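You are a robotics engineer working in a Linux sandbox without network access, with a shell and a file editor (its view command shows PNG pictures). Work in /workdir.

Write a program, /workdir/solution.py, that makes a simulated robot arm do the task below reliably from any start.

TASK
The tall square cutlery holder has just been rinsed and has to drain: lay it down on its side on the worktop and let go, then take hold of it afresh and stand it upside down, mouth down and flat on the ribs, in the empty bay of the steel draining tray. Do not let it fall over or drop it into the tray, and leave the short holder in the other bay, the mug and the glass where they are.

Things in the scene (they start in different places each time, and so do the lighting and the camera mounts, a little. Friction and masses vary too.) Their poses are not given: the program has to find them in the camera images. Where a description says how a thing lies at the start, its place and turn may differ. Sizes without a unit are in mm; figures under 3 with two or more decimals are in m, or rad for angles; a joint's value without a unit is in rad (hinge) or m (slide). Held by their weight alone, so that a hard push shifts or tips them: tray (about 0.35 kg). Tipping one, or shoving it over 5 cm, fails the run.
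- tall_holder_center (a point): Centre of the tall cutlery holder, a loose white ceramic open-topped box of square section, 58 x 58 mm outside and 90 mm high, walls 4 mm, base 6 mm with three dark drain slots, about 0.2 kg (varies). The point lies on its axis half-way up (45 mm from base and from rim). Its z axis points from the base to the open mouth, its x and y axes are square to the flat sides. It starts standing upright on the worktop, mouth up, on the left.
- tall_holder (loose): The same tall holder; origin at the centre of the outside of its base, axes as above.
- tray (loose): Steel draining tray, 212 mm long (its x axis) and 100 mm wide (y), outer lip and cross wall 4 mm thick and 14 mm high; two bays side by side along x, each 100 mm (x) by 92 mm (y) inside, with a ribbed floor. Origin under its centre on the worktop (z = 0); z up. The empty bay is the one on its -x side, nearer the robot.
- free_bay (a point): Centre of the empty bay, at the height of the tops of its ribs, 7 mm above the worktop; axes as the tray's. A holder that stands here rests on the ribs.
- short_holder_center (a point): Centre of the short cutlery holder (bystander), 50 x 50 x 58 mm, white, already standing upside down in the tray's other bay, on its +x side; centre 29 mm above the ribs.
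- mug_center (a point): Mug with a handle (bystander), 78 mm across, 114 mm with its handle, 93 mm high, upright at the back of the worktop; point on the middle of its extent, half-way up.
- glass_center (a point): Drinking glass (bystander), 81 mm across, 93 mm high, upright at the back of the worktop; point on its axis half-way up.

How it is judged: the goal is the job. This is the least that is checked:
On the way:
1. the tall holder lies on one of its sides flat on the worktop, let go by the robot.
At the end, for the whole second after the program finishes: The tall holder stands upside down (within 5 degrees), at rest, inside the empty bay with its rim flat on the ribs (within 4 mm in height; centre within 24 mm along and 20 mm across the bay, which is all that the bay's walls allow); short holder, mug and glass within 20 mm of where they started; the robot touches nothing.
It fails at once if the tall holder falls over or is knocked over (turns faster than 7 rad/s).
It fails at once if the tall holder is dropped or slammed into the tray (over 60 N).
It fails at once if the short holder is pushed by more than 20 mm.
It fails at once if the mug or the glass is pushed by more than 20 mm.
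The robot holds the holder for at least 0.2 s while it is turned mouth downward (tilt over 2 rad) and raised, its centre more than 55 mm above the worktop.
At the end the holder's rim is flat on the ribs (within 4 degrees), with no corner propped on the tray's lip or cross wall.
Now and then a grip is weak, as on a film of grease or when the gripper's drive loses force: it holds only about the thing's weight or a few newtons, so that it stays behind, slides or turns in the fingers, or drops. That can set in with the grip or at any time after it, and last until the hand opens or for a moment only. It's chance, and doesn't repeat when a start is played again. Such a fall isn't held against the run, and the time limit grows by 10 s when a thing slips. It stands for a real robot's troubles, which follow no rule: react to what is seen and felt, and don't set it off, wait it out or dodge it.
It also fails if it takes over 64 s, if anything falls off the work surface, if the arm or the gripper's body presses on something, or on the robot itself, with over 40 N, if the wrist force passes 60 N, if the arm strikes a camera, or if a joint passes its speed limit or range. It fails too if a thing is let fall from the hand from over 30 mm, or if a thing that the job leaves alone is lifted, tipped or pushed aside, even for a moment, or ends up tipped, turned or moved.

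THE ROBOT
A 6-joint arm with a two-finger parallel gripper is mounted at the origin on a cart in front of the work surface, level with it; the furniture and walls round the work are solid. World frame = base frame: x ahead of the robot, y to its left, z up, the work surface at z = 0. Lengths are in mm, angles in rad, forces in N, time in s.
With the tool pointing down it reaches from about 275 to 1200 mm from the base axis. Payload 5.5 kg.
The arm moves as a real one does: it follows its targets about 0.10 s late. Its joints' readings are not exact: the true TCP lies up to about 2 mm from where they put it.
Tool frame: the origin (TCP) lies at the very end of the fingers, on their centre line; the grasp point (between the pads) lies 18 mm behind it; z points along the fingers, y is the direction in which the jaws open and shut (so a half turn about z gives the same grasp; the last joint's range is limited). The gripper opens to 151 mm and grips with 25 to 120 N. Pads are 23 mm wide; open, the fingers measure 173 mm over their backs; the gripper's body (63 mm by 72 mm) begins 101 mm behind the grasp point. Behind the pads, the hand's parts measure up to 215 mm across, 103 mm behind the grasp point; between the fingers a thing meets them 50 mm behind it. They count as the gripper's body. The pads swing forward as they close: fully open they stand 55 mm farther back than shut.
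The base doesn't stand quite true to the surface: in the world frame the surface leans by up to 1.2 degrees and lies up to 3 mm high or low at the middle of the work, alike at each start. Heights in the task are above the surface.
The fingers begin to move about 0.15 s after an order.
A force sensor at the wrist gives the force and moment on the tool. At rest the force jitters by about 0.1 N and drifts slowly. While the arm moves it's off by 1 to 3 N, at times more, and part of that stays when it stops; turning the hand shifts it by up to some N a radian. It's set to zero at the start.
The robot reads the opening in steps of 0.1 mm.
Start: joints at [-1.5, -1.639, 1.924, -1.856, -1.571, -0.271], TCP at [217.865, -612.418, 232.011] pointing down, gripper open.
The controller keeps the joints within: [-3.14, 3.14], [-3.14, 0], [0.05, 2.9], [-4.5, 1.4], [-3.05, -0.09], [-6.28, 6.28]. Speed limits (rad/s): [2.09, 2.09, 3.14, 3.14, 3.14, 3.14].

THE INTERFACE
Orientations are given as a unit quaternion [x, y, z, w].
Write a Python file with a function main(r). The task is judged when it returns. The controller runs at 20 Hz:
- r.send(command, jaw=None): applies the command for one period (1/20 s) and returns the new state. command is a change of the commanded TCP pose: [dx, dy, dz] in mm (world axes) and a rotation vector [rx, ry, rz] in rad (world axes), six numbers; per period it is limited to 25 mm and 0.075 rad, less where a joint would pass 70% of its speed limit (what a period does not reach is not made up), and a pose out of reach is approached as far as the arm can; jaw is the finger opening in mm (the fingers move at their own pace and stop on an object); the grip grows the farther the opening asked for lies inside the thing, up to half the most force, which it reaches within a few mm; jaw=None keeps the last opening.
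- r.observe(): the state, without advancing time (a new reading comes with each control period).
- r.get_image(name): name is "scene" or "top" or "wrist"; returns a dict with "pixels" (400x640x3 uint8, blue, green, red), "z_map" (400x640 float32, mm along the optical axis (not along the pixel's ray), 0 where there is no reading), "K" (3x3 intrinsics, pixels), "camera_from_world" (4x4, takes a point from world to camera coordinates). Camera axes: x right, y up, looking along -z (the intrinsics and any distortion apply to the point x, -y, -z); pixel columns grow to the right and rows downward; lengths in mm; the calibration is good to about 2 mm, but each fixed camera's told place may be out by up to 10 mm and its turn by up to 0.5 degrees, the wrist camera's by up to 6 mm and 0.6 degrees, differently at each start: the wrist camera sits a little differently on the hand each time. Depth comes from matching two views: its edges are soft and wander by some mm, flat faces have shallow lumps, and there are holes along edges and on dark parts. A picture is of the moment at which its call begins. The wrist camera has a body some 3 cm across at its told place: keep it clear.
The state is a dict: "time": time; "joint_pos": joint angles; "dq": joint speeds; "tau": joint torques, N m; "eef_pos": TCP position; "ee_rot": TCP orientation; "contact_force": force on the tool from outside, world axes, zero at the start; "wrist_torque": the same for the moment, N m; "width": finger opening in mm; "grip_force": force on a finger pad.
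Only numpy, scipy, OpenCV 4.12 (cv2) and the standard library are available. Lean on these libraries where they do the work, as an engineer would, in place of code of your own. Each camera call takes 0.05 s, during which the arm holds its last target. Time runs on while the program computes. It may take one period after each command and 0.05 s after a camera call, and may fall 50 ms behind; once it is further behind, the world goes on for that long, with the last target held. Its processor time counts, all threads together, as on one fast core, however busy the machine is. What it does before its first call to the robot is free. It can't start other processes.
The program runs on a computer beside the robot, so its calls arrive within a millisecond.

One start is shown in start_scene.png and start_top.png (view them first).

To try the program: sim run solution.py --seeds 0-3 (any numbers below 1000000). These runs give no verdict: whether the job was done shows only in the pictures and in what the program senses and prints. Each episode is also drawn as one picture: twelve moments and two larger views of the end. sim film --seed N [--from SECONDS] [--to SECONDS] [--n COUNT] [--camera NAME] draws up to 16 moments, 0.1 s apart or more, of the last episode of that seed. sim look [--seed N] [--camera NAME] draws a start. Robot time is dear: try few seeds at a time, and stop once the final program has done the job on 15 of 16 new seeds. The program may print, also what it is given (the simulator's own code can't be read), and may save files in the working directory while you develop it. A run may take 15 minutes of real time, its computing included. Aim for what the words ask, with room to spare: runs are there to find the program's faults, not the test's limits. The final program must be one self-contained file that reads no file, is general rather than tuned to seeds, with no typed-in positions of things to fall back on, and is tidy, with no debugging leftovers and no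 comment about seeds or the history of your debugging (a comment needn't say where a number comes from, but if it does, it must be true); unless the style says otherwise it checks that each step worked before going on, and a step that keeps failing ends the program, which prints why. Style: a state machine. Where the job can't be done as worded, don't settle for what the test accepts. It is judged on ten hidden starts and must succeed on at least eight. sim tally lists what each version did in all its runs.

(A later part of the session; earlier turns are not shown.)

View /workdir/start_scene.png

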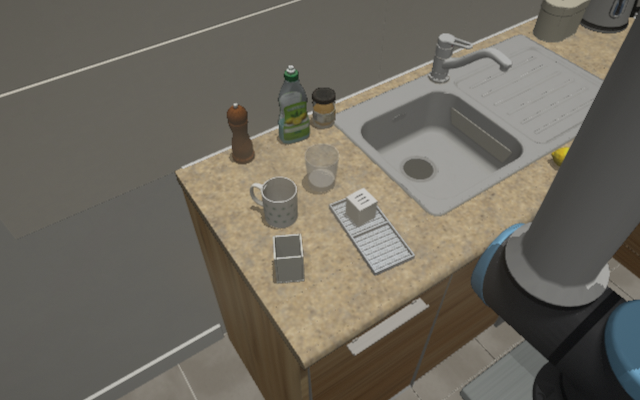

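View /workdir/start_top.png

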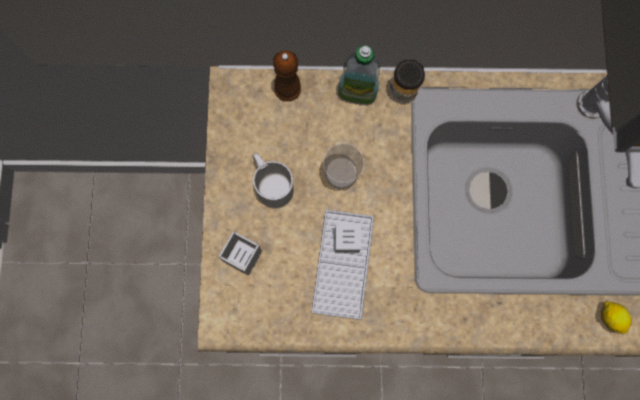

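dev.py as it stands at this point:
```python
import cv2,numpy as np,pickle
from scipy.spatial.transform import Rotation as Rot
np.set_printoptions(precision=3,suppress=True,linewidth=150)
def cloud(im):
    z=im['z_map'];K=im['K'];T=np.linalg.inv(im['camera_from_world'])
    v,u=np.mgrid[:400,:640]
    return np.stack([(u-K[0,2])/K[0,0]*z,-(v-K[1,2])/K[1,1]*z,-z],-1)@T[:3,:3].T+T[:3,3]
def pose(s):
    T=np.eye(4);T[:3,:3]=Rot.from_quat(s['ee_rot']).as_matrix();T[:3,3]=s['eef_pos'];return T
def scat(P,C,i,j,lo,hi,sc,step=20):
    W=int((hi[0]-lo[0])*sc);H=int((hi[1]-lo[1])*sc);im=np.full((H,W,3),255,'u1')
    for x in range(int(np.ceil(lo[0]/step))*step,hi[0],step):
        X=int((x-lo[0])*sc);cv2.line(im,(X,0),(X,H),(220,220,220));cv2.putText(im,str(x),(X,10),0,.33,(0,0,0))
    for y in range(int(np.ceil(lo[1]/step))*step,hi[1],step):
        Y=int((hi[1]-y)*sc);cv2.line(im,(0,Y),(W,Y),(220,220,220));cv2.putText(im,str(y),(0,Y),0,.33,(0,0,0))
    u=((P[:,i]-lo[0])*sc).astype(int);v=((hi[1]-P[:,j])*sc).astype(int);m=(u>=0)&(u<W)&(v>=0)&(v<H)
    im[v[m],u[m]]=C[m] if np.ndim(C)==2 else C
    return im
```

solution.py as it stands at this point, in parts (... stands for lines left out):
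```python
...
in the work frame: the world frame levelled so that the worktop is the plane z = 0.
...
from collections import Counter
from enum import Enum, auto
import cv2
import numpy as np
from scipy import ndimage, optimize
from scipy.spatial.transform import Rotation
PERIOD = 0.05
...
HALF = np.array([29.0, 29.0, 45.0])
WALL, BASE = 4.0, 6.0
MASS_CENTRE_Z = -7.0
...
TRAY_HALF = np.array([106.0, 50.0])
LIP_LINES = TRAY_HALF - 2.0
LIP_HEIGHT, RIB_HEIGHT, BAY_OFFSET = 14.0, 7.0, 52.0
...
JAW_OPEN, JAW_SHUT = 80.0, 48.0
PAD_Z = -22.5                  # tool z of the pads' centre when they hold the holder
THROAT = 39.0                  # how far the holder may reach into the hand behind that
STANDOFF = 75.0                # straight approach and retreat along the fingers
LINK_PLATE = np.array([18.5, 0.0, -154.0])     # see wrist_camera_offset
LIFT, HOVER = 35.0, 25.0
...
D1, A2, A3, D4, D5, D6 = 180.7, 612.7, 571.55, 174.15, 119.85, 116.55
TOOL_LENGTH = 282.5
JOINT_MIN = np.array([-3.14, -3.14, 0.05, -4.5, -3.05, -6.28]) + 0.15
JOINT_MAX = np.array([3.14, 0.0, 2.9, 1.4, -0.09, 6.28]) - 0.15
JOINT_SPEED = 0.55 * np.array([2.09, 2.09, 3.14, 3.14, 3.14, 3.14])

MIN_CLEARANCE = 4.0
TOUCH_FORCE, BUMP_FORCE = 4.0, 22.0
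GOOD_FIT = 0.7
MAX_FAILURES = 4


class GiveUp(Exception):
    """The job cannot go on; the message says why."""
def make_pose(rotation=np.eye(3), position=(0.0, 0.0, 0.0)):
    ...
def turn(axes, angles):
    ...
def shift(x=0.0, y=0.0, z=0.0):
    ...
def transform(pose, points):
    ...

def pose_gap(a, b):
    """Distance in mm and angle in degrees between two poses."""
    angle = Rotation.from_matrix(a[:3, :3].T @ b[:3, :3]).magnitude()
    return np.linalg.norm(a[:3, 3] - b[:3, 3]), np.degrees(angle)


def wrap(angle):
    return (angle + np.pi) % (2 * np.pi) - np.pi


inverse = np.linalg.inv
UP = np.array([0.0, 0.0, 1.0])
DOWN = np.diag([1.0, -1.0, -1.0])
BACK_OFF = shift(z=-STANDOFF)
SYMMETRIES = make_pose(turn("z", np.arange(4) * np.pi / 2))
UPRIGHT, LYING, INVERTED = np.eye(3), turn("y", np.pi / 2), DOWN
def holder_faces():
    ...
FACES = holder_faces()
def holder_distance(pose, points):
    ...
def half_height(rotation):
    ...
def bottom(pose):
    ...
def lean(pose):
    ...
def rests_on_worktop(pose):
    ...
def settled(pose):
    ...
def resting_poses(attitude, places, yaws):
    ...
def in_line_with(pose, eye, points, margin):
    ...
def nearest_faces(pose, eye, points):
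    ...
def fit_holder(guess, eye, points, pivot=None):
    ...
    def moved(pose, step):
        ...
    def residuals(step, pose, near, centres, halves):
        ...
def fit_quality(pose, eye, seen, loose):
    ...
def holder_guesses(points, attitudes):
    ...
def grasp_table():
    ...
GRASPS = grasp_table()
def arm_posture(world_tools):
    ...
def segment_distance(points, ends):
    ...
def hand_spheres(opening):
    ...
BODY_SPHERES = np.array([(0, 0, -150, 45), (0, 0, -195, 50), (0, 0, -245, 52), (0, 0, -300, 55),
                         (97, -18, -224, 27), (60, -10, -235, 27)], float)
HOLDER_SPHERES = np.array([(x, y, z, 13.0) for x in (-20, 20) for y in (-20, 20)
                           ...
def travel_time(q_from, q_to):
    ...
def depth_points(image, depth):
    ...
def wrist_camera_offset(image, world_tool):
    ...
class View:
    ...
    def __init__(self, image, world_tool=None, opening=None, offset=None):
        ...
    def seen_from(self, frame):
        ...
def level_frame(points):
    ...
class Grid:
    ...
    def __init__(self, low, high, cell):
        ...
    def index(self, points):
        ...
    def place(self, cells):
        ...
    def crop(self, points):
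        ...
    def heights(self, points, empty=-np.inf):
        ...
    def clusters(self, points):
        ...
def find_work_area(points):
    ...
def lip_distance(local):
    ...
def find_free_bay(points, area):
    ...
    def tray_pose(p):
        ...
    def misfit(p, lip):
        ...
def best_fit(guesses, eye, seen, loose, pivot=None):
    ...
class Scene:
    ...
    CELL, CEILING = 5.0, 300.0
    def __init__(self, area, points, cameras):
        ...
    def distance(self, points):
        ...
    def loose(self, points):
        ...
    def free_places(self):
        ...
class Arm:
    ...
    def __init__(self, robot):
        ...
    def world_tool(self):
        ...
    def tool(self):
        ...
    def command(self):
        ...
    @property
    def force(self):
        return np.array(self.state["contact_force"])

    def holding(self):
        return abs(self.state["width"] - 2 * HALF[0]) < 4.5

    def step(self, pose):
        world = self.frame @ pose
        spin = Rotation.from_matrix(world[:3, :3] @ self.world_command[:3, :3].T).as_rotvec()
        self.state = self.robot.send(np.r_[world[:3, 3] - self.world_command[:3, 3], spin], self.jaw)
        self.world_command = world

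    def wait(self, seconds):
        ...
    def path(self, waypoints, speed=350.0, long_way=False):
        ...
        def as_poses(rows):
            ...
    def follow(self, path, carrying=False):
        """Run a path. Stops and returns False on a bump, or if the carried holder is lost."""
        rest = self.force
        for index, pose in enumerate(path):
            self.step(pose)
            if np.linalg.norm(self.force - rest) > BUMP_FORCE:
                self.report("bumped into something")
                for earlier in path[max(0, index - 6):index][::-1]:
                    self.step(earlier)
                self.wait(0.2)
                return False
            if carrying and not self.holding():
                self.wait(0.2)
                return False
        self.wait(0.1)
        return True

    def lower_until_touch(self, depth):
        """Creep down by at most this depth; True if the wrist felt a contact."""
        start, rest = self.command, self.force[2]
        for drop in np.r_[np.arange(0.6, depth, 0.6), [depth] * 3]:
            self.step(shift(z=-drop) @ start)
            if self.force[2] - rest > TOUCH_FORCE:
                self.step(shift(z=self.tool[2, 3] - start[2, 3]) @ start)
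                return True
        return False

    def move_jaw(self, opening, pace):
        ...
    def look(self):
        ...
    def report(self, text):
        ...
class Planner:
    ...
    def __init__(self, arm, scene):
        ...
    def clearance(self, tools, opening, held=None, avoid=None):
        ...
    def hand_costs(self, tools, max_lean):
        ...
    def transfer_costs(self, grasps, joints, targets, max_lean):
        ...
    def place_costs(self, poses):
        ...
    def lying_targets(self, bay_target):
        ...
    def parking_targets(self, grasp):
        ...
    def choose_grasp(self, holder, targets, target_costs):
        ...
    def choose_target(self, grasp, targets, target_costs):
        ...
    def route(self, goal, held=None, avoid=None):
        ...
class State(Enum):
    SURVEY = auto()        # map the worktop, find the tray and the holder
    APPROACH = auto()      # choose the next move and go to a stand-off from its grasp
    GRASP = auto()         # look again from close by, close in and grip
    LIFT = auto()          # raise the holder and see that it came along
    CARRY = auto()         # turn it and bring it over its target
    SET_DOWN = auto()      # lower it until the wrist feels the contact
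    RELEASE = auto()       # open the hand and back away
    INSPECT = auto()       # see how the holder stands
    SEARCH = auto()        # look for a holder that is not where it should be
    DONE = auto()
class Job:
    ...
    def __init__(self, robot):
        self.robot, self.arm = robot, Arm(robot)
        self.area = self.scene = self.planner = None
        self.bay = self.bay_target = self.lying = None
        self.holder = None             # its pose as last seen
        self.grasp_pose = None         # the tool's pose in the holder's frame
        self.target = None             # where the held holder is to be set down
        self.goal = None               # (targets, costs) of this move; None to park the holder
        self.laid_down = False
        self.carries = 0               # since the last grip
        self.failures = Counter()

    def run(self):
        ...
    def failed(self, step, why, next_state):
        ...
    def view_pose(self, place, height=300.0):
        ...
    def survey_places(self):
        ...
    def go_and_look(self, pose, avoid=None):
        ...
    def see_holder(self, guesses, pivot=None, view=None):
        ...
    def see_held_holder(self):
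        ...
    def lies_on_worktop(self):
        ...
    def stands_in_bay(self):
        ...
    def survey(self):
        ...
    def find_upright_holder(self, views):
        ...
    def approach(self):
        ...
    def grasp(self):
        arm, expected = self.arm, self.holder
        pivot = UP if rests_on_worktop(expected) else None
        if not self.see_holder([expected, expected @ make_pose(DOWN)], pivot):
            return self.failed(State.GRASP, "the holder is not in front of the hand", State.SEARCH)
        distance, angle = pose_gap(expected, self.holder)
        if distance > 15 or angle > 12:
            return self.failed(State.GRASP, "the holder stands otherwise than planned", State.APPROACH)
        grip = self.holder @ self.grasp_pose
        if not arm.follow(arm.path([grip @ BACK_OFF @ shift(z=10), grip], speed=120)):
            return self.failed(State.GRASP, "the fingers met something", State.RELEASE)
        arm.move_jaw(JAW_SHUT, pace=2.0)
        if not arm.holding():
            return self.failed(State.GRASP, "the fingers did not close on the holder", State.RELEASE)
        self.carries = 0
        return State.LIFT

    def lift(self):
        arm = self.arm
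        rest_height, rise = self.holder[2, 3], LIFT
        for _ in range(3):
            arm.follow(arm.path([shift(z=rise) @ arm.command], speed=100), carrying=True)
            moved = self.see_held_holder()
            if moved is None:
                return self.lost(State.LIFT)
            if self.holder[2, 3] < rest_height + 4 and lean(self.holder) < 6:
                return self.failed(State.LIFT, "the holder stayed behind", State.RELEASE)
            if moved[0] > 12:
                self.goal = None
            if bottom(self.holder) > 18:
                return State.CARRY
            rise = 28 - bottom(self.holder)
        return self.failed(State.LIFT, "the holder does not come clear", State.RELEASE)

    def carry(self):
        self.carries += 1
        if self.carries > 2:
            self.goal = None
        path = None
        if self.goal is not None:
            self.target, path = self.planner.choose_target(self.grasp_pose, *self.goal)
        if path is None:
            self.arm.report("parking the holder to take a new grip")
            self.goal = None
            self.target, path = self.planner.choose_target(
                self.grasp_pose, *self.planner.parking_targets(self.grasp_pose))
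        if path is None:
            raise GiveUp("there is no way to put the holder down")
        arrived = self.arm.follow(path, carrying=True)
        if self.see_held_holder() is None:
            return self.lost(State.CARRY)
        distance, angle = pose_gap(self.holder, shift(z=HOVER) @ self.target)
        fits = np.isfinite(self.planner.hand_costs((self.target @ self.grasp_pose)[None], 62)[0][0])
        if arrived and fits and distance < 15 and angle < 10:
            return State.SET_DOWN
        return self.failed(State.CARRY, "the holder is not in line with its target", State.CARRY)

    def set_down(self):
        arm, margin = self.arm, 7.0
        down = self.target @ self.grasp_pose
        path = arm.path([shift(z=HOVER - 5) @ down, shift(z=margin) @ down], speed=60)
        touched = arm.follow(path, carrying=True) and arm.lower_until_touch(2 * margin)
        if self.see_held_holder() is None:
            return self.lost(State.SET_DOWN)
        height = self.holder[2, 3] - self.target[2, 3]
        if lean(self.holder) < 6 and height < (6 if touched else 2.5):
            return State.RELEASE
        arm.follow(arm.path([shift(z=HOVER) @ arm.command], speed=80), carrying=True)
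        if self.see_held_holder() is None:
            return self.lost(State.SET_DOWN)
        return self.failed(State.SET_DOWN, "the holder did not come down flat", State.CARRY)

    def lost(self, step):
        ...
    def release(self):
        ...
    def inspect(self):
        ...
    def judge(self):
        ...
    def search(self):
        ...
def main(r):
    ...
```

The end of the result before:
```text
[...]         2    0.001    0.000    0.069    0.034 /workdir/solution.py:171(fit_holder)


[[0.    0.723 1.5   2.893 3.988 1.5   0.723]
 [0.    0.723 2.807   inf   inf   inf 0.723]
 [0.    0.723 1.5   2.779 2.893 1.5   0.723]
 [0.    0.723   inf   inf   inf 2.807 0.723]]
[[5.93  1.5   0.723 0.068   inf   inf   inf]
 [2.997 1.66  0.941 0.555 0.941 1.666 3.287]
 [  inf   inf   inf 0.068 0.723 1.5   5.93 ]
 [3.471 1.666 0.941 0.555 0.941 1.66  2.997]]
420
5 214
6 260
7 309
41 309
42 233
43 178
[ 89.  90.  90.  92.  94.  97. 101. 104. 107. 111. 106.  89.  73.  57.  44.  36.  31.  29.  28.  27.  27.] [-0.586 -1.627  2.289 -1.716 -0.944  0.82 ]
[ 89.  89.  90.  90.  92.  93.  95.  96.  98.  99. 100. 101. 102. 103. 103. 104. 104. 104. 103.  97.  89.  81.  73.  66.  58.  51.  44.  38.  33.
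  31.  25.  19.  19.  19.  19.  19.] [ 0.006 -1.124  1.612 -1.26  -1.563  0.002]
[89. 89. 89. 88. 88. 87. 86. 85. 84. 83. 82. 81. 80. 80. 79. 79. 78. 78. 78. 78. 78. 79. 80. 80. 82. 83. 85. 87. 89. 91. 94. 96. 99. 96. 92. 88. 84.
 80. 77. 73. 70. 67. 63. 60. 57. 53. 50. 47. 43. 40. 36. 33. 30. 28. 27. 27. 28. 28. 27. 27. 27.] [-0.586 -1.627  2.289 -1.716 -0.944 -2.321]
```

```bash
cd /workdir; export OMP_NUM_THREADS=1 OPENBLAS_NUM_THREADS=1; python3 fake.py
```

```text
0 survey cpu 2.640631528 3.649999999999995 420
  State.GRASP cpu 0.18 4.799999999999991 [525. 194.  45.] z=[ 0.    0.71 -0.71]
  carry cpu 0.01 1.7000000000000002 80.0 [557. 244.  29.] z=[0.5  0.87 0.  ] [557. 244.  16.] z=[-0.35 -0.61 -0.71]
  State.GRASP cpu 0.04 9.750000000000004 [556. 244.  16.] z=[ 0.35  0.61 -0.71]
  carry cpu 0.01 2.0 80.0 [480.  36.  52.] z=[ 0.  0. -1.] [467.  36.  52.] z=[-0.71  0.   -0.71]
  speed 0.5569151111285723 [-0.177 -1.222  1.744 -1.301 -1.691  3.018]
1 survey cpu 1.9684943390000003 3.699999999999995 411
  State.GRASP cpu 0.15 4.899999999999991 [597. 237.  45.] z=[ 0.23 -0.67 -0.71]
  carry cpu 0.02 2.5500000000000003 80.0 [541. 247.  29.] z=[0.5  0.87 0.  ] [542. 247.  16.] z=[-0.35 -0.61 -0.71]
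  State.GRASP cpu 0.04 10.85000000000002 [542. 248.  18.] z=[ 0.4   0.69 -0.61]
  carry cpu 0.01 1.9000000000000001 80.0 [547.  49.  52.] z=[ 0.  0. -1.] [536.  45.  50.] z=[-0.59 -0.16 -0.79]
  speed 0.5588374708377858 [-0.065 -1.225  1.697 -1.398 -1.77  -0.273]
2 survey cpu 1.7906101759999995 3.699999999999995 402
  State.GRASP cpu 0.21 4.94999999999999 [420. 133.  45.] z=[ 0.08 -0.7  -0.71]
  carry cpu 0.02 2.35 80.0 [482. 240.  29.] z=[-0.97  0.26  0.  ] [481. 240.  16.] z=[ 0.68 -0.18 -0.71]
  State.GRASP cpu 0.04 10.550000000000015 [482. 240.  16.] z=[-0.68  0.18 -0.71]
  carry cpu 0.01 2.15 80.0 [506.  13.  52.] z=[ 0.  0. -1.] [505.   0.  52.] z=[-0.03 -0.71 -0.71]
  speed 0.5525646406882878 [ 0.281 -1.495  2.184 -1.931 -2.296  5.149]
3 survey cpu 1.2476102989999998 3.649999999999995 483
  State.GRASP cpu 0.23 5.4999999999999885 [613. 221.  45.] z=[ 0.7  -0.13 -0.71]
  carry cpu 0.02 1.9500000000000002 80.0 [543. 229.  29.] z=[0.5  0.87 0.  ] [543. 229.  16.] z=[-0.35 -0.61 -0.71]
  State.GRASP cpu 0.04 10.750000000000018 [543. 229.  16.] z=[ 0.35  0.61 -0.71]
  carry cpu 0.01 2.25 110.0 [446. -14.  52.] z=[ 0.  0. -1.] [432. -14.  52.] z=[-0.71 -0.03 -0.71]
  speed 0.5585536765289418 [-0.227 -1.273  1.817 -1.331 -1.763 -0.197]
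4 survey cpu 1.9581739019999986 3.699999999999995 52
  State.GRASP cpu 0.10 4.849999999999991 [478. 333.  43.] z=[ 0.27  0.55 -0.79]
  carry cpu 0.01 1.6500000000000001 78.0 [579. 275.  29.] z=[0.26 0.97 0.  ] [578. 274.  18.] z=[-0.21 -0.77 -0.61]
  State.GRASP cpu 0.04 9.850000000000005 [578. 275.  16.] z=[ 0.18  0.68 -0.71]
  carry cpu 0.01 2.35 110.0 [484. 100.  52.] z=[ 0.  0. -1.] [471. 100.  52.] z=[-0.71  0.   -0.71]
  speed 0.5155573646551935 [-0.095 -1.203  1.718 -1.283 -1.633  3.075]
```

```bash
cd /workdir; cat solution.py harness.py > trial.py; sim run trial.py --seeds 0
```

```text
seed 0: ran (32.43 s, 1.58 s of it while the program computed)
  peaks (forces smoothed over 0.04 s; joint_speed as a share of its limit): {'wrist_N': 15.24, 'joint_speed': 0.55}
  printed:
      0.0 s  SURVEY
            fit 0.62 [713.7 139.8  45. ] lean 0.0 axis [0. 0. 1.]
            fit 0.89 [525.1 180.9  45. ] lean 0.0 axis [0. 0. 1.]
      4.6 s  APPROACH
      6.5 s  GRASP
            fit 0.98 [523.1 181.6  45. ] lean 0.0 axis [0. 0. 1.]
      8.8 s  LIFT
            fit 0.98 [523.2 181.6  48.7] lean 0.1 axis [-0. -0.  1.]
      9.7 s  the holder moved in the hand by 31 mm and 0 degrees
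      9.7 s  the holder stayed behind
      9.7 s  RELEASE
     11.4 s  INSPECT
            fit 0.97 [524.  181.1  47.8] lean 1.2 axis [0.02 0.   1.  ]
     11.4 s  APPROACH
     12.2 s  GRASP
            fit 0.98 [525.4 181.   45. ] lean 0.0 axis [-0. -0.  1.]
     14.4 s  LIFT
            fit 0.99 [525.4 181.5  81.9] lean 0.1 axis [-0. -0.  1.]
     15.3 s  CARRY
            fit 0.99 [556.5 237.5  53.5] lean 0.1 axis [0.5  0.87 0.  ]
     17.2 s  SET_DOWN
            fit 0.99 [556.6 237.3  28.2] lean 0.1 axis [ 0.5   0.87 -0.  ]
     18.8 s  RELEASE
     20.5 s  INSPECT
            fit 0.98 [556.8 237.1  28. ] lean 0.2 axis [ 0.53  0.85 -0.  ]
     20.5 s  APPROACH
     22.4 s  GRASP
            fit 0.97 [557.5 237.4  29. ] lean 0.0 axis [0.51 0.86 0.  ]
     24.6 s  LIFT
            fit 0.98 [557.6 237.6  65.4] lean 0.1 axis [ 0.51  0.86 -0.  ]
     25.5 s  CARRY
            fit 0.98 [481.5  36.3  73.6] lean 2.6 axis [ 0.05 -0.   -1.  ]
     27.7 s  SET_DOWN
            fit 0.98 [480.4  36.3  51.3] lean 0.4 axis [-0.01  0.   -1.  ]
     29.3 s  RELEASE
     31.0 s  INSPECT
            fit 0.97 [481.2  33.7  51.3] lean 0.2 axis [-0. -0. -1.]
     31.0 s  done: the holder stands mouth down in the bay
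    rec 0
seed 0 drawn, picture: /workdir/pics/film_7_0.png
1 run
```

View /workdir/pics/film_7_0.png

```bash
cd /workdir; cat > lg.py <<'E'
from dev import *
import sys
R=pickle.load(open(f'rec/r{sys.argv[1]}.pkl','rb'))
for a,b in zip(sys.argv[2::2],sys.argv[3::2]):
  for s,c,j in R['log']:
    if float(a)<=s['time']<=float(b): print('%.2f'%s['time'],s['eef_pos'].round(1),'F',s['contact_force'].round(1),'w %.1f j %.0f g %.1f'%(s['width'],j,s['grip_force']))
  print()
E
python3 lg.py 0 7.6 9.7 13.6 14.6 18 19.6 28.7 29.8
```

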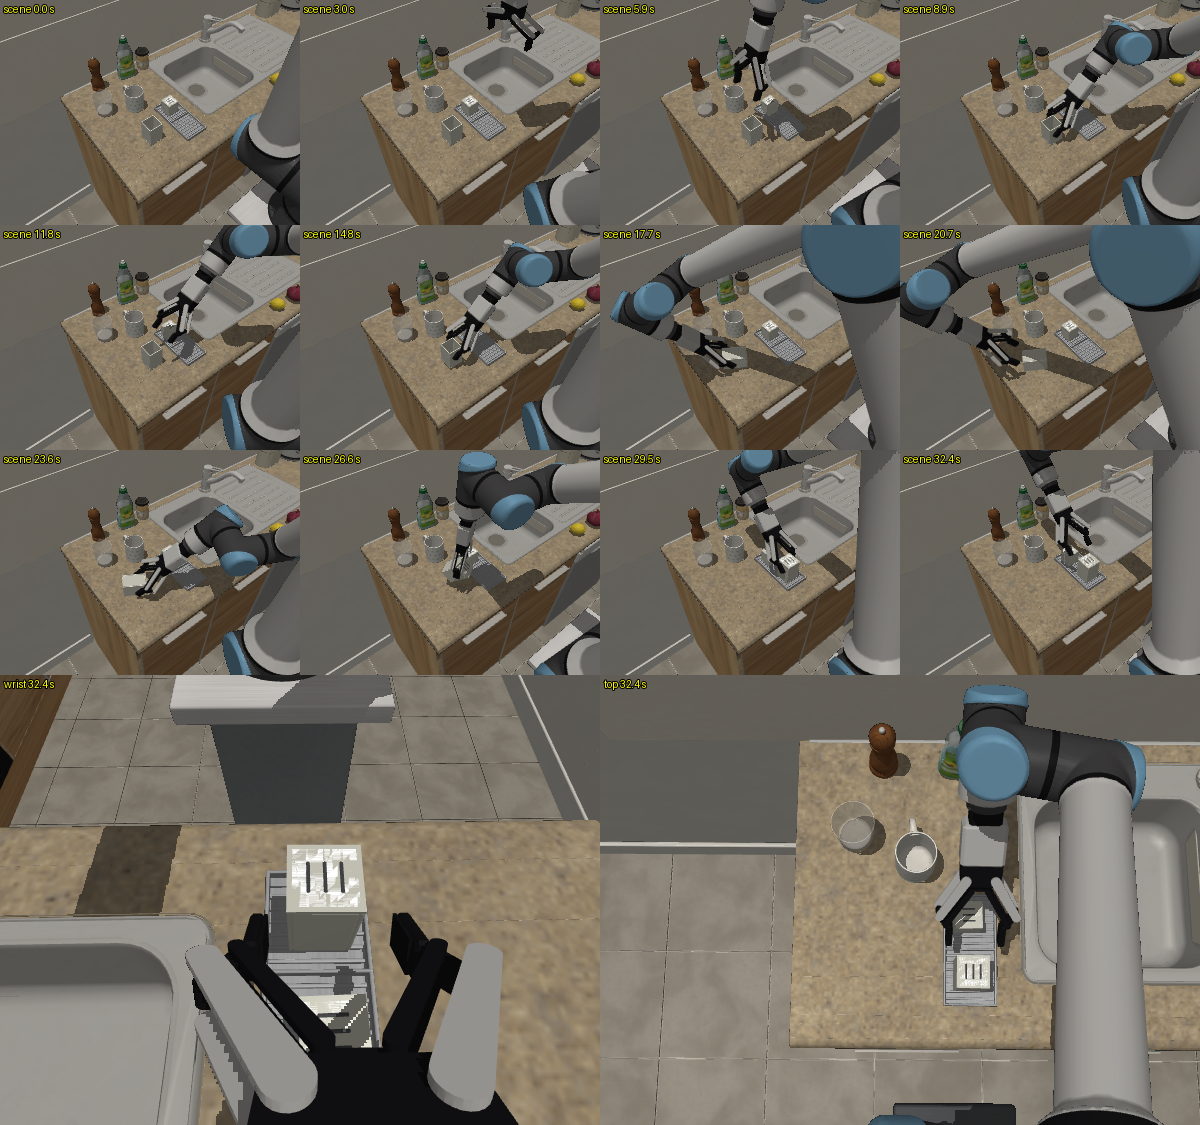

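```text
7.64 [523.6 193.9  48.6] F [0.5 0.1 0.4] w 80.0 j 80 g 0.0
7.69 [523.7 194.3  48.3] F [0.6 0.1 0.6] w 80.0 j 80 g 0.0
7.74 [523.8 194.4  48.1] F [ 0.5 -0.1  0.6] w 80.0 j 80 g 0.0
7.79 [523.8 194.5  48.1] F [ 0.6 -0.1  0.6] w 80.0 j 78 g 0.0
7.84 [523.8 194.5  48. ] F [ 0.6 -0.2  0.7] w 80.0 j 76 g 0.0
7.89 [523.8 194.5  48. ] F [ 0.6 -0.2  0.7] w 80.0 j 74 g 0.0
7.94 [523.9 194.4  48.1] F [ 0.6 -0.1  0.7] w 78.1 j 72 g 0.0
7.99 [523.9 194.4  48. ] F [ 0.5 -0.3  0.7] w 76.1 j 70 g 0.0
8.04 [523.9 194.5  48. ] F [ 0.5 -0.1  0.7] w 74.1 j 68 g 0.0
8.09 [523.8 194.5  48. ] F [ 0.5 -0.1  0.7] w 72.1 j 66 g 0.0
8.14 [523.9 194.4  48.1] F [ 0.6 -0.2  0.8] w 70.1 j 64 g 0.0
8.19 [523.9 194.4  48.1] F [ 0.6 -0.2  0.8] w 68.0 j 62 g 0.0
8.24 [523.8 194.5  48. ] F [ 0.5 -0.2  0.8] w 66.0 j 60 g 0.0
8.29 [523.8 194.5  48. ] F [ 0.5 -0.1  0.7] w 64.1 j 58 g 0.0
8.34 [523.8 194.5  48. ] F [ 0.5 -0.1  0.8] w 62.1 j 56 g 0.0
8.39 [523.9 194.4  48. ] F [ 0.2 -0.3  1. ] w 60.1 j 54 g 0.1
8.44 [523.9 194.5  48. ] F [-0.2 -0.6  3. ] w 58.1 j 52 g 3.2
8.49 [524.1 194.5  48.3] F [-0.4 -0.7  6. ] w 57.2 j 50 g 44.9
8.54 [524.1 194.4  48.3] F [-0.2 -0.4  7.3] w 57.0 j 48 g 62.0
8.59 [524.1 194.5  48.3] F [-0.3 -0.5  7.3] w 57.0 j 48 g 62.0
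8.64 [524.1 194.4  48.3] F [-0.  -0.6  5.8] w 57.0 j 48 g 62.6
8.69 [524.1 194.5  48.3] F [-0.2 -0.4  6.5] w 57.0 j 48 g 62.6
8.74 [524.  194.5  48.2] F [0.7 0.2 1.4] w 57.8 j 48 g 10.9
8.79 [524.  194.4  48.1] F [1.  0.  1.1] w 58.0 j 48 g 4.7
8.84 [523.9 194.5  48.1] F [1. 0. 1.] w 58.0 j 48 g 4.2
8.89 [523.9 194.4  48.2] F [ 0.7 -0.1  0.3] w 58.0 j 48 g 4.1
8.94 [523.8 194.5  48.4] F [ 0.7 -0.3 -0. ] w 58.0 j 48 g 4.1
8.99 [523.8 194.5  49. ] F [ 0.6 -0.5  0.1] w 58.0 j 48 g 4.1
9.04 [523.7 194.5  50.3] F [ 0.4 -0.5 -0.1] w 58.0 j 48 g 4.1
9.09 [523.8 194.5  52.5] F [ 0.2 -0.5 -0.2] w 58.0 j 48 g 4.1
9.14 [523.8 194.5  55.6] F [ 0.8 -0.2 -0. ] w 58.0 j 48 g 4.1
9.19 [523.9 194.5  59.4] F [ 0.5 -0.9 -0.1] w 58.0 j 48 g 4.0
9.24 [524.  194.4  63.8] F [ 0.3 -0.2  0. ] w 58.0 j 48 g 3.8
9.29 [524.1 194.4  68.3] F [ 0.6 -0.4  0.2] w 58.0 j 48 g 3.6
9.34 [524.2 194.4  72.6] F [ 0.7 -0.1  0.7] w 58.0 j 48 g 3.3
9.39 [524.3 194.3  76.2] F [-0.1 -0.3  1.2] w 58.0 j 48 g 3.0
9.44 [524.4 194.3  79. ] F [ 0.2 -0.1  1.6] w 58.0 j 48 g 2.8
9.49 [524.4 194.3  81. ] F [ 0.3 -0.4  0.9] w 57.8 j 48 g 3.8
9.54 [524.5 194.2  82.1] F [ 0.6 -0.4  0.5] w 57.8 j 48 g 4.0
9.59 [524.4 194.3  82.7] F [ 0.6 -0.4  0.6] w 57.8 j 48 g 4.1
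9.64 [524.4 194.3  82.9] F [ 0.7 -0.6  0.4] w 57.8 j 48 g 4.1
9.69 [524.4 194.3  83. ] F [ 0.6 -0.4  0.3] w 57.8 j 48 g 4.1

13.61 [526.2 193.9  48. ] F [ 0.2 -0.4  0.9] w 76.1 j 70 g 0.0
13.66 [526.2 193.9  48. ] F [ 0.2 -0.5  0.8] w 74.1 j 68 g 0.0
13.71 [526.2 193.9  48. ] F [ 0.1 -0.5  0.9] w 72.1 j 66 g 0.0
13.76 [526.2 193.9  48. ] F [ 0.1 -0.5  0.8] w 70.1 j 64 g 0.0
13.81 [526.2 193.9  48. ] F [-0.  -0.5  0.8] w 68.0 j 62 g 0.0
13.86 [526.2 193.9  48. ] F [ 0.  -0.6  0.8] w 66.0 j 60 g 0.0
13.91 [526.2 193.9  48. ] F [ 0.1 -0.4  0.9] w 64.1 j 58 g 0.0
13.96 [526.2 193.9  48. ] F [-0.  -0.5  0.9] w 62.1 j 56 g 0.0
14.01 [526.1 193.9  48. ] F [-0.  -0.4  0.9] w 60.1 j 54 g 0.0
14.06 [526.2 193.9  48.1] F [-0.7 -0.8  3. ] w 58.1 j 52 g 3.1
14.11 [526.3 193.9  48.2] F [-1.1 -0.8  6.4] w 57.2 j 50 g 45.2
14.16 [526.4 193.9  48.3] F [-0.7 -0.6  7.3] w 57.0 j 48 g 62.0
14.21 [526.4 193.9  48.3] F [-0.7 -0.7  7.6] w 57.0 j 48 g 62.0
14.26 [526.4 193.9  48.3] F [-0.8 -0.7  7.4] w 57.0 j 48 g 62.0
14.31 [526.4 193.9  48.3] F [-0.7 -0.7  7.4] w 57.0 j 48 g 62.0
14.36 [526.4 193.9  48.3] F [-0.8 -0.7  7.4] w 57.0 j 48 g 62.0
14.41 [526.4 193.9  48.3] F [-0.8 -0.6  7.5] w 57.0 j 48 g 62.0
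14.46 [526.4 194.   48.3] F [-0.6 -0.7  7. ] w 57.0 j 48 g 62.0
14.51 [526.4 193.9  48.4] F [0.4 0.1 4. ] w 57.0 j 48 g 62.4
14.56 [526.2 193.9  48.4] F [ 0.1 -0.6 -1. ] w 56.8 j 48 g 63.0

18.01 [555.5 235.3  26.2] F [ 0.6 -0.9 -2.1] w 56.8 j 48 g 63.2
18.06 [555.6 235.4  26.1] F [ 0.7 -0.9 -2. ] w 56.8 j 48 g 63.2
18.11 [555.6 235.3  25.9] F [ 0.7 -0.8 -2. ] w 56.8 j 48 g 63.2
18.16 [555.7 235.4  25.5] F [ 0.6 -0.9 -2.2] w 56.8 j 48 g 63.2
18.21 [555.6 235.4  24.9] F [ 0.3 -1.  -2.4] w 56.8 j 48 g 63.2
18.26 [555.6 235.4  24.3] F [ 0.5 -1.  -2.2] w 56.8 j 48 g 63.2
18.31 [555.6 235.4  23.7] F [ 0.6 -1.2 -2.1] w 56.8 j 48 g 63.2
18.36 [555.6 235.4  23.1] F [ 0.6 -1.1 -2. ] w 56.8 j 48 g 63.2
18.41 [555.6 235.3  22.5] F [ 0.6 -1.1 -2.1] w 56.8 j 48 g 63.2
18.46 [555.6 235.3  21.9] F [ 0.5 -1.1 -2.1] w 56.8 j 48 g 63.2
18.51 [555.5 235.4  21.3] F [ 0.5 -0.9 -2. ] w 56.8 j 48 g 63.2
18.56 [555.6 235.4  20.7] F [ 0.3 -1.  -1.8] w 56.8 j 48 g 63.2
18.61 [555.5 235.4  20.1] F [ 0.5 -0.9 -2.2] w 56.8 j 48 g 63.2
18.66 [555.5 235.4  19.5] F [ 0.6 -0.8 -2.4] w 56.8 j 48 g 63.2
18.71 [555.5 235.4  18.9] F [ 0.5 -0.7 -2.1] w 56.8 j 48 g 63.2
18.76 [555.5 235.4  18.3] F [0.9 1.4 9.1] w 56.8 j 48 g 64.1
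18.81 [555.6 235.3  18.3] F [-1.5  1.  12.9] w 56.8 j 48 g 64.2
18.91 [555.5 235.4  18.5] F [-0.1 -1.   1.7] w 56.8 j 52 g 63.4
18.96 [555.5 235.3  18.4] F [ 0.  -1.   1.2] w 56.8 j 56 g 63.3
19.01 [555.6 235.3  18.4] F [ 0.1 -0.9  0.9] w 56.8 j 60 g 63.3
19.06 [555.6 235.4  18.5] F [ 0.1 -0.9  1.2] w 56.8 j 64 g 63.3
19.11 [555.5 235.3  18.4] F [ 0.2 -1.   1.1] w 56.8 j 68 g 63.3
19.16 [555.5 235.4  18.4] F [ 0.5 -0.9 -0.8] w 59.9 j 72 g 0.0
19.21 [555.5 235.4  18.4] F [ 0.6 -0.9 -0.9] w 63.8 j 76 g 0.0
19.26 [555.6 235.4  18.4] F [ 0.5 -0.8 -0.8] w 67.8 j 80 g 0.0
19.31 [555.6 235.4  18.4] F [ 0.6 -0.9 -0.8] w 71.7 j 80 g 0.0
19.36 [555.6 235.3  18.3] F [ 0.4 -0.9 -1. ] w 75.7 j 80 g 0.0
19.41 [555.5 235.4  18.4] F [ 0.5 -0.9 -0.8] w 79.8 j 80 g 0.0
19.46 [555.6 235.4  18.4] F [ 0.5 -0.8 -0.7] w 80.0 j 80 g 0.0
19.51 [555.6 235.4  18.4] F [ 0.6 -1.  -0.9] w 80.0 j 80 g 0.0
19.56 [555.5 235.4  18.3] F [ 0.6 -1.  -0.8] w 80.0 j 80 g 0.0

28.71 [465.9  36.2  65.1] F [ 0.5 -1.5 -2.2] w 56.7 j 48 g 70.4
28.76 [465.9  36.2  64.6] F [ 0.4 -1.6 -2. ] w 56.7 j 48 g 70.4
28.81 [465.9  36.2  63.9] F [ 0.3 -1.6 -2.1] w 56.7 j 48 g 70.4
28.86 [465.9  36.2  63.3] F [ 0.2 -1.6 -2.2] w 56.7 j 48 g 70.4
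28.91 [465.8  36.2  62.7] F [ 0.2 -1.7 -2.1] w 56.7 j 48 g 70.4
28.96 [465.9  36.2  62.2] F [ 0.3 -1.7 -2.1] w 56.7 j 48 g 70.4
29.01 [465.8  36.2  61.6] F [ 0.5 -1.7 -2. ] w 56.7 j 48 g 70.4
29.06 [465.8  36.2  60.9] F [ 0.3 -1.6 -2.1] w 56.7 j 48 g 70.4
29.11 [465.8  36.3  60.3] F [ 0.3 -1.9 -2. ] w 56.7 j 48 g 70.4
29.16 [465.8  36.2  59.7] F [ 0.6 -2.1 -2. ] w 56.7 j 48 g 70.4
29.21 [465.8  36.2  59.1] F [ 0.3 -2.1 -2.3] w 56.7 j 48 g 70.4
29.26 [465.8  36.2  58.7] F [ 2.7 -0.8 12.8] w 56.7 j 48 g 71.4
29.31 [465.8  36.2  58.6] F [ 1.5 -0.4 16.9] w 56.7 j 48 g 71.8
29.41 [465.8  36.2  58.8] F [-0.3 -1.6  4. ] w 56.7 j 52 g 70.9
29.46 [465.8  36.2  58.9] F [-0.3 -1.5  3. ] w 56.7 j 56 g 70.9
29.51 [465.7  36.3  58.9] F [-0.2 -1.5  2.8] w 56.7 j 60 g 70.9
29.56 [465.8  36.2  58.8] F [-0.  -1.6  2.6] w 56.7 j 64 g 70.9
29.61 [465.8  36.2  58.9] F [ 0.2 -1.6  2.4] w 56.7 j 68 g 70.9
29.66 [465.8  36.2  58.7] F [ 0.5 -2.  -1. ] w 59.9 j 72 g 0.0
29.71 [465.8  36.2  58.7] F [ 0.5 -1.9 -0.8] w 63.8 j 76 g 0.0
29.76 [465.9  36.2  58.7] F [ 0.5 -1.8 -0.8] w 67.8 j 80 g 0.0
```

```bash
cd /workdir; python3 - <<'E'
s=open('solution.py').read()
def rep(a,b):
    global s
    assert s.count(a)==1,a
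    s=s.replace(a,b)
rep("TOUCH_FORCE, BUMP_FORCE = 4.0, 22.0","TOUCH_FORCE, BUMP_FORCE, FIRM_GRIP = 4.0, 22.0, 20.0")
rep('''    def step(self, pose):''','''    def firm(self):
        return self.state["grip_force"] > FIRM_GRIP

    def step(self, pose):''')
rep('''        """Run a path. Stops and returns False on a bump, or if the carried holder is lost."""
        rest = self.force
''','''        """Run a path. Stops and returns False on a bump, or when the grip weakens or is lost."""
        rest, was_firm = self.force, self.firm()
''')
rep('''            if carrying and not self.holding():
                self.wait(0.2)
                return False
''','''            if carrying and (not self.holding() or was_firm and not self.firm()):
                self.report("the grip has given way")
                self.brake(path[index:])
                return False
''')
rep('''    def lower_until_touch''','''    def brake(self, path):
        """Come to rest over the next two poses of a path."""
        for progress in (0.8, 1.4, 1.8, 2.0):
            before, after = (path[min(int(progress) + k, len(path) - 1)] for k in (0, 1))
            self.step(between(before, after, progress % 1))
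        self.wait(0.1)

    def lower_until_touch''')
rep('''def wrap(angle):''','''def between(a, b, share):
    spin = Rotation.from_matrix(b[:3, :3] @ a[:3, :3].T) ** share
    return make_pose(spin.as_matrix() @ a[:3, :3], a[:3, 3] + share * (b[:3, 3] - a[:3, 3]))


def wrap(angle):''')
rep('''        self.carries = 0
        return State.LIFT''','''        if not arm.firm():
            return self.failed(State.GRASP, "the grip is weak", State.RELEASE)
        self.carries = 0
        return State.LIFT''')
a=s.index("    def lift(self):");b=s.index("    def set_down(self):")
s=s[:a]+'''    def lift(self):
        arm, start, rise = self.arm, self.holder, LIFT
        for _ in range(3):
            arm.follow(arm.path([shift(z=rise) @ arm.command], speed=100), carrying=True)
            moved = self.see_held_holder()
            if moved is None:
                return self.lost(State.LIFT)
            distance, angle = pose_gap(self.holder, start)
            if distance < 5 and angle < 4:
                return self.failed(State.LIFT, "the holder stayed behind", State.RELEASE)
            if moved[0] > 12 or not arm.firm():
                if angle < 10:
                    self.target = start
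                    return self.failed(State.LIFT, "putting the holder back", State.SET_DOWN)
                self.goal = None
            if bottom(self.holder) > bottom(start) + 15:
                return State.CARRY
            rise = bottom(start) + 25 - bottom(self.holder)
        return self.failed(State.LIFT, "the holder does not come clear", State.RELEASE)

    def carry(self):
        self.carries += 1
        path = None
        if self.goal is not None and self.carries <= 3:
            self.target, path = self.planner.choose_target(self.grasp_pose, *self.goal)
        if path is None:
            self.arm.report("parking the holder to take a new grip")
            self.goal = None
            self.target, path = self.planner.choose_target(
                self.grasp_pose, *self.planner.parking_targets(self.grasp_pose))
        if path is None:
            raise GiveUp("there is no way to put the holder down")
        self.arm.follow(path, carrying=True)
        moved = self.see_held_holder()
        if moved is None:
            return self.lost(State.CARRY)
        offset = self.holder[:3, 3] - self.target[:3, 3]
        distance, angle = np.linalg.norm(offset[:2]), pose_gap(self.holder, self.target)[1]
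        cost = self.planner.hand_costs((self.target @ self.grasp_pose)[None], 62)[0][0]
        if distance < 15 and angle < 12 and np.isfinite(cost):
            return State.SET_DOWN
        if distance > 60 and not self.arm.firm():
            self.goal = None
        return self.failed(State.CARRY, "the holder is not in line with its target", State.CARRY)

'''+s[b:]
rep('''        path = arm.path([shift(z=HOVER - 5) @ down, shift(z=margin) @ down], speed=60)
        touched = arm.follow(path, carrying=True) and arm.lower_until_touch(2 * margin)
''','''        height = max(self.holder[2, 3] - self.target[2, 3], margin)
        path = arm.path([shift(z=height) @ down, shift(z=margin) @ down], speed=60)
        touched = arm.follow(path) and arm.lower_until_touch(2 * margin)
''')
open('solution.py','w').write(s)
E
cat solution.py harness.py > trial.py; for s in 1 2 3 4; do sim run trial.py --seeds $s; done
```

```text
seed 1: ran (44.83 s, 1.32 s of it while the program computed)
  peaks (forces smoothed over 0.04 s; joint_speed as a share of its limit): {'wrist_N': 17.11, 'joint_speed': 0.56}
  printed:
      0.0 s  SURVEY
            fit 0.90 [593.4 248.8  45. ] lean 0.0 axis [0. 0. 1.]
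      4.2 s  APPROACH
      6.0 s  GRASP
            fit 0.97 [592. 249.  45.] lean 0.0 axis [0. 0. 1.]
      8.2 s  LIFT
            fit 0.98 [592.  248.6  77.4] lean 0.1 axis [ 0. -0.  1.]
      9.2 s  CARRY
            fit 0.98 [471.1 247.6  53.6] lean 0.0 axis [ 0.87 -0.5   0.  ]
     11.1 s  SET_DOWN
            fit 0.98 [471.1 247.6  30.4] lean 0.7 axis [ 0.87 -0.5  -0.01]
     12.6 s  RELEASE
     14.2 s  INSPECT
            fit 0.97 [472.3 247.9  30.8] lean 0.5 axis [ 0.86 -0.51 -0.01]
     14.2 s  APPROACH
     16.1 s  GRASP
            fit 0.96 [471.7 247.7  29. ] lean 0.0 axis [ 0.86 -0.51 -0.  ]
     18.4 s  LIFT
            fit 0.99 [472.1 247.4  60.6] lean 0.0 axis [ 0.86 -0.51  0.  ]
     19.3 s  CARRY
            fit 0.99 [547.8  48.   76.8] lean 0.1 axis [-0. -0. -1.]
     21.4 s  SET_DOWN
            fit 0.94 [532.5  43.4  68.8] lean 0.0 axis [-0.96 -0.27  0.  ]
     22.9 s  the holder moved in the hand by 8 mm and 90 degrees
            fit 0.99 [547.9  47.8  77.7] lean 0.1 axis [-0. -0. -1.]
     23.9 s  the holder moved in the hand by 8 mm and 90 degrees
     23.9 s  the holder did not come down flat
     23.9 s  CARRY
            fit 0.99 [547.8  47.8  77. ] lean 0.2 axis [ 0.  0. -1.]
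     24.6 s  SET_DOWN
            fit 0.95 [532.5  43.4  69. ] lean 0.2 axis [-0.96 -0.27  0.  ]
     26.1 s  the holder moved in the hand by 8 mm and 90 degrees
            fit 0.99 [547.9  47.8  77.9] lean 0.0 axis [ 0.  0. -1.]
     27.1 s  the holder moved in the hand by 8 mm and 90 degrees
     27.1 s  the holder did not come down flat
     27.1 s  CARRY
            fit 0.99 [547.8  47.8  76.8] lean 0.0 axis [-0. -0. -1.]
     27.7 s  SET_DOWN
            fit 0.95 [532.5  43.4  68.9] lean 0.1 axis [-0.96 -0.27  0.  ]
     29.2 s  the holder moved in the hand by 8 mm and 90 degrees
            fit 0.99 [547.8  47.8  77.9] lean 0.1 axis [-0. -0. -1.]
     30.2 s  the holder moved in the hand by 8 mm and 90 degrees
     30.2 s  the holder did not come down flat
     30.2 s  CARRY
     30.2 s  parking the holder to take a new grip
            fit 0.99 [506.  212.3  69.9] lean 0.0 axis [-0.  0. -1.]
     31.5 s  SET_DOWN
            fit 0.99 [505.9 212.7  45.9] lean 0.3 axis [-0. -0. -1.]
     33.0 s  RELEASE
     34.7 s  INSPECT
            fit 0.98 [506.6 212.9  46.4] lean 0.3 axis [-0.01 -0.   -1.  ]
     34.7 s  APPROACH
     35.6 s  GRASP
            fit 0.98 [505.9 214.1  45. ] lean 0.0 axis [-0.  0. -1.]
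     37.9 s  LIFT
            fit 0.99 [505.6 214.1  79.3] lean 0.2 axis [-0. -0. -1.]
     38.8 s  CARRY
            fit 0.99 [547.6  48.1  76.9] lean 0.0 axis [-0.  0. -1.]
     40.0 s  SET_DOWN
            fit 0.99 [548.   47.7  51.7] lean 0.2 axis [-0. -0. -1.]
     41.6 s  RELEASE
     43.4 s  INSPECT
            fit 0.98 [547.7  49.2  52.1] lean 0.2 axis [-0. -0. -1.]
     43.4 s  done: the holder stands mouth down in the bay
    rec 1
seed 1 drawn, picture: /workdir/pics/film_8_1.png
1 run
seed 2: ran (27.54 s, 0.89 s of it while the program computed)
  peaks (forces smoothed over 0.04 s; joint_speed as a share of its limit): {'wrist_N': 14.95, 'joint_speed': 0.57}
  printed:
      0.0 s  SURVEY
            fit 0.89 [418.3 146.8  45. ] lean 0.0 axis [0. 0. 1.]
            fit 0.55 [730.  139.9  45. ] lean 0.0 axis [0. 0. 1.]
            fit 0.92 [417.2 146.1  45. ] lean 0.0 axis [0. 0. 1.]
      4.2 s  APPROACH
      6.0 s  GRASP
            fit 0.98 [418.8 146.7  45. ] lean 0.0 axis [0. 0. 1.]
      8.3 s  LIFT
            fit 0.98 [418.7 146.8  82.4] lean 0.0 axis [-0.  0.  1.]
      9.2 s  CARRY
            fit 0.98 [550.9 205.2  53.5] lean 0.2 axis [-0.  1.  0.]
     11.0 s  SET_DOWN
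            fit 0.99 [551.7 205.3  29.6] lean 0.1 axis [-0.  1. -0.]
     12.6 s  RELEASE
     14.2 s  INSPECT
            fit 0.97 [550.1 205.7  29.5] lean 0.3 axis [ 0.01  1.   -0.  ]
     14.2 s  APPROACH
     18.1 s  GRASP
            fit 0.98 [552.4 203.9  29. ] lean 0.0 axis [-0.01  1.    0.  ]
     20.3 s  LIFT
            fit 0.99 [552.3 204.5  63.5] lean 0.1 axis [-0.01  1.    0.  ]
     21.2 s  CARRY
            fit 0.99 [504.8  13.6  76.6] lean 0.2 axis [-0.  0. -1.]
     23.1 s  SET_DOWN
            fit 0.97 [505.3  13.   55.3] lean 0.1 axis [ 0. -0. -1.]
     24.4 s  RELEASE
     26.1 s  INSPECT
            fit 0.96 [506.2  13.3  55.1] lean 1.1 axis [ 0.02 -0.   -1.  ]
     26.1 s  done: the holder stands mouth down in the bay
    rec 2
seed 2 drawn, picture: /workdir/pics/film_9_2.png
1 run
seed 3: ran (54.48 s, 1.68 s of it while the program computed)
  peaks (forces smoothed over 0.04 s; joint_speed as a share of its limit): {'wrist_N': 11.85, 'joint_speed': 0.56}
  printed:
      0.0 s  SURVEY
            fit 0.90 [600.9 223.4  45. ] lean 0.0 axis [0. 0. 1.]
      4.2 s  APPROACH
      6.9 s  GRASP
            fit 0.97 [596.8 222.   45. ] lean 0.0 axis [0. 0. 1.]
      9.2 s  LIFT
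            fit 0.98 [596.7 222.   76.8] lean 0.6 axis [ 0.01 -0.    1.  ]
     10.1 s  CARRY
            fit 0.98 [472.8 160.6  53.6] lean 0.1 axis [ 0.5   0.87 -0.  ]
     12.2 s  SET_DOWN
            fit 0.98 [472.9 160.1  31.7] lean 0.4 axis [ 0.5   0.87 -0.01]
     13.5 s  RELEASE
     15.2 s  INSPECT
            fit 0.97 [471.9 161.7  31.6] lean 0.4 axis [ 0.51  0.86 -0.01]
     15.2 s  APPROACH
     17.1 s  GRASP
            fit 0.97 [470.3 162.6  29. ] lean 0.0 axis [0.5  0.86 0.  ]
     19.3 s  the grip is weak
     19.3 s  RELEASE
     20.9 s  INSPECT
            fit 0.98 [471.1 162.5  26.9] lean 0.5 axis [ 0.51  0.86 -0.01]
     20.9 s  APPROACH
     21.6 s  GRASP
            fit 0.98 [470.4 163.1  29. ] lean 0.0 axis [0.5  0.87 0.  ]
     23.8 s  the grip is weak
     23.8 s  RELEASE
     25.4 s  INSPECT
            fit 0.98 [470.7 162.8  26.9] lean 0.6 axis [ 0.49  0.87 -0.  ]
     25.4 s  APPROACH
     26.1 s  GRASP
            fit 0.97 [469.5 164.   29. ] lean 0.0 axis [0.49 0.87 0.  ]
     28.4 s  LIFT
            fit 0.99 [469.4 164.1  61.1] lean 0.3 axis [ 0.49  0.87 -0.  ]
     29.3 s  CARRY
            fit 0.96 [446.1 -13.5  76.6] lean 0.3 axis [ 0.  0. -1.]
     31.4 s  SET_DOWN
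            fit 0.95 [430.3 -14.4  72.8] lean 2.5 axis [-1.   -0.05 -0.04]
     32.8 s  the holder moved in the hand by 5 mm and 88 degrees
            fit 0.98 [445.9 -13.6  79.5] lean 0.1 axis [-0. -0. -1.]
     33.8 s  the holder moved in the hand by 5 mm and 87 degrees
     33.8 s  the holder did not come down flat
     33.8 s  CARRY
            fit 0.97 [445.9 -13.6  77. ] lean 0.0 axis [-0. -0. -1.]
     34.4 s  SET_DOWN
            fit 0.98 [430.3 -14.4  71.2] lean 1.9 axis [-1.   -0.05 -0.03]
     35.8 s  the holder moved in the hand by 6 mm and 88 degrees
            fit 0.98 [446.  -13.6  79.3] lean 0.0 axis [-0.  0. -1.]
     36.7 s  the holder moved in the hand by 6 mm and 88 degrees
     36.7 s  the holder did not come down flat
     36.7 s  CARRY
            fit 0.97 [445.9 -13.6  77. ] lean 0.1 axis [ 0.  0. -1.]
     37.3 s  SET_DOWN
            fit 0.98 [430.8 -14.3  70.6] lean 4.4 axis [-1.   -0.05 -0.08]
     38.7 s  the holder moved in the hand by 6 mm and 86 degrees
            fit 0.98 [445.9 -13.6  79.6] lean 0.1 axis [-0. -0. -1.]
     39.8 s  the holder moved in the hand by 6 mm and 86 degrees
     39.8 s  the holder did not come down flat
     39.8 s  CARRY
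     39.8 s  parking the holder to take a new grip
            fit 0.99 [472.8 160.2  69.9] lean 0.1 axis [-0. -0. -1.]
     41.1 s  SET_DOWN
            fit 0.99 [472.9 160.2  47.6] lean 0.2 axis [-0. -0. -1.]
     42.5 s  RELEASE
     44.2 s  INSPECT
            fit 0.98 [473.2 160.9  47.7] lean 0.6 axis [-0.01  0.   -1.  ]
     44.2 s  APPROACH
     45.3 s  GRASP
            fit 0.98 [472.3 160.7  45. ] lean 0.0 axis [ 0. -0. -1.]
     47.5 s  LIFT
            fit 0.99 [472.  160.7  80.2] lean 0.3 axis [-0.01 -0.   -1.  ]
     48.4 s  CARRY
            fit 0.99 [445.7 -13.4  77. ] lean 0.0 axis [ 0.  0. -1.]
     49.8 s  SET_DOWN
            fit 0.99 [446.1 -13.7  52.8] lean 0.2 axis [-0. -0. -1.]
     51.3 s  RELEASE
     53.0 s  INSPECT
            fit 0.98 [446.  -13.8  53. ] lean 0.8 axis [-0.01  0.01 -1.  ]
     53.0 s  done: the holder stands mouth down in the bay
    rec 3
seed 3 drawn, picture: /workdir/pics/film_10_3.png
1 run
seed 4: ran (27.02 s, 1.07 s of it while the program computed)
  peaks (forces smoothed over 0.04 s; joint_speed as a share of its limit): {'wrist_N': 18.78, 'joint_speed': 0.51}
  printed:
      0.0 s  SURVEY
            fit 0.91 [473.5 322.8  45. ] lean 0.0 axis [0. 0. 1.]
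            fit 0.42 [711.5 263.4  45. ] lean 0.0 axis [0. 0. 1.]
      4.0 s  APPROACH
      6.2 s  GRASP
            fit 0.97 [472.6 323.2  45. ] lean 0.0 axis [0. 0. 1.]
      8.4 s  LIFT
            fit 0.98 [472.6 323.4  79.8] lean 0.1 axis [-0. -0.  1.]
      9.3 s  CARRY
            fit 0.98 [580.7 275.2  53.4] lean 0.1 axis [0.26 0.97 0.  ]
     11.1 s  SET_DOWN
            fit 0.98 [580.9 274.9  27. ] lean 0.1 axis [ 0.26  0.97 -0.  ]
     12.9 s  RELEASE
     14.6 s  INSPECT
            fit 0.98 [581.  275.1  27.2] lean 0.2 axis [0.26 0.96 0.  ]
     14.6 s  APPROACH
     16.5 s  GRASP
            fit 0.97 [580.9 275.5  29. ] lean 0.0 axis [0.26 0.96 0.  ]
     18.8 s  LIFT
            fit 0.98 [580.9 275.9  64.6] lean 0.0 axis [0.26 0.96 0.  ]
     19.7 s  CARRY
            fit 0.98 [484.5 100.   77. ] lean 0.0 axis [-0.  0. -1.]
     22.2 s  SET_DOWN
            fit 0.98 [484.4 100.   50.3] lean 0.2 axis [-0. -0. -1.]
     24.0 s  RELEASE
     25.7 s  INSPECT
            fit 0.97 [485.   99.   50.5] lean 0.5 axis [-0.01 -0.   -1.  ]
     25.7 s  done: the holder stands mouth down in the bay
    rec 4
seed 4 drawn, picture: /workdir/pics/film_11_4.png
1 run
```

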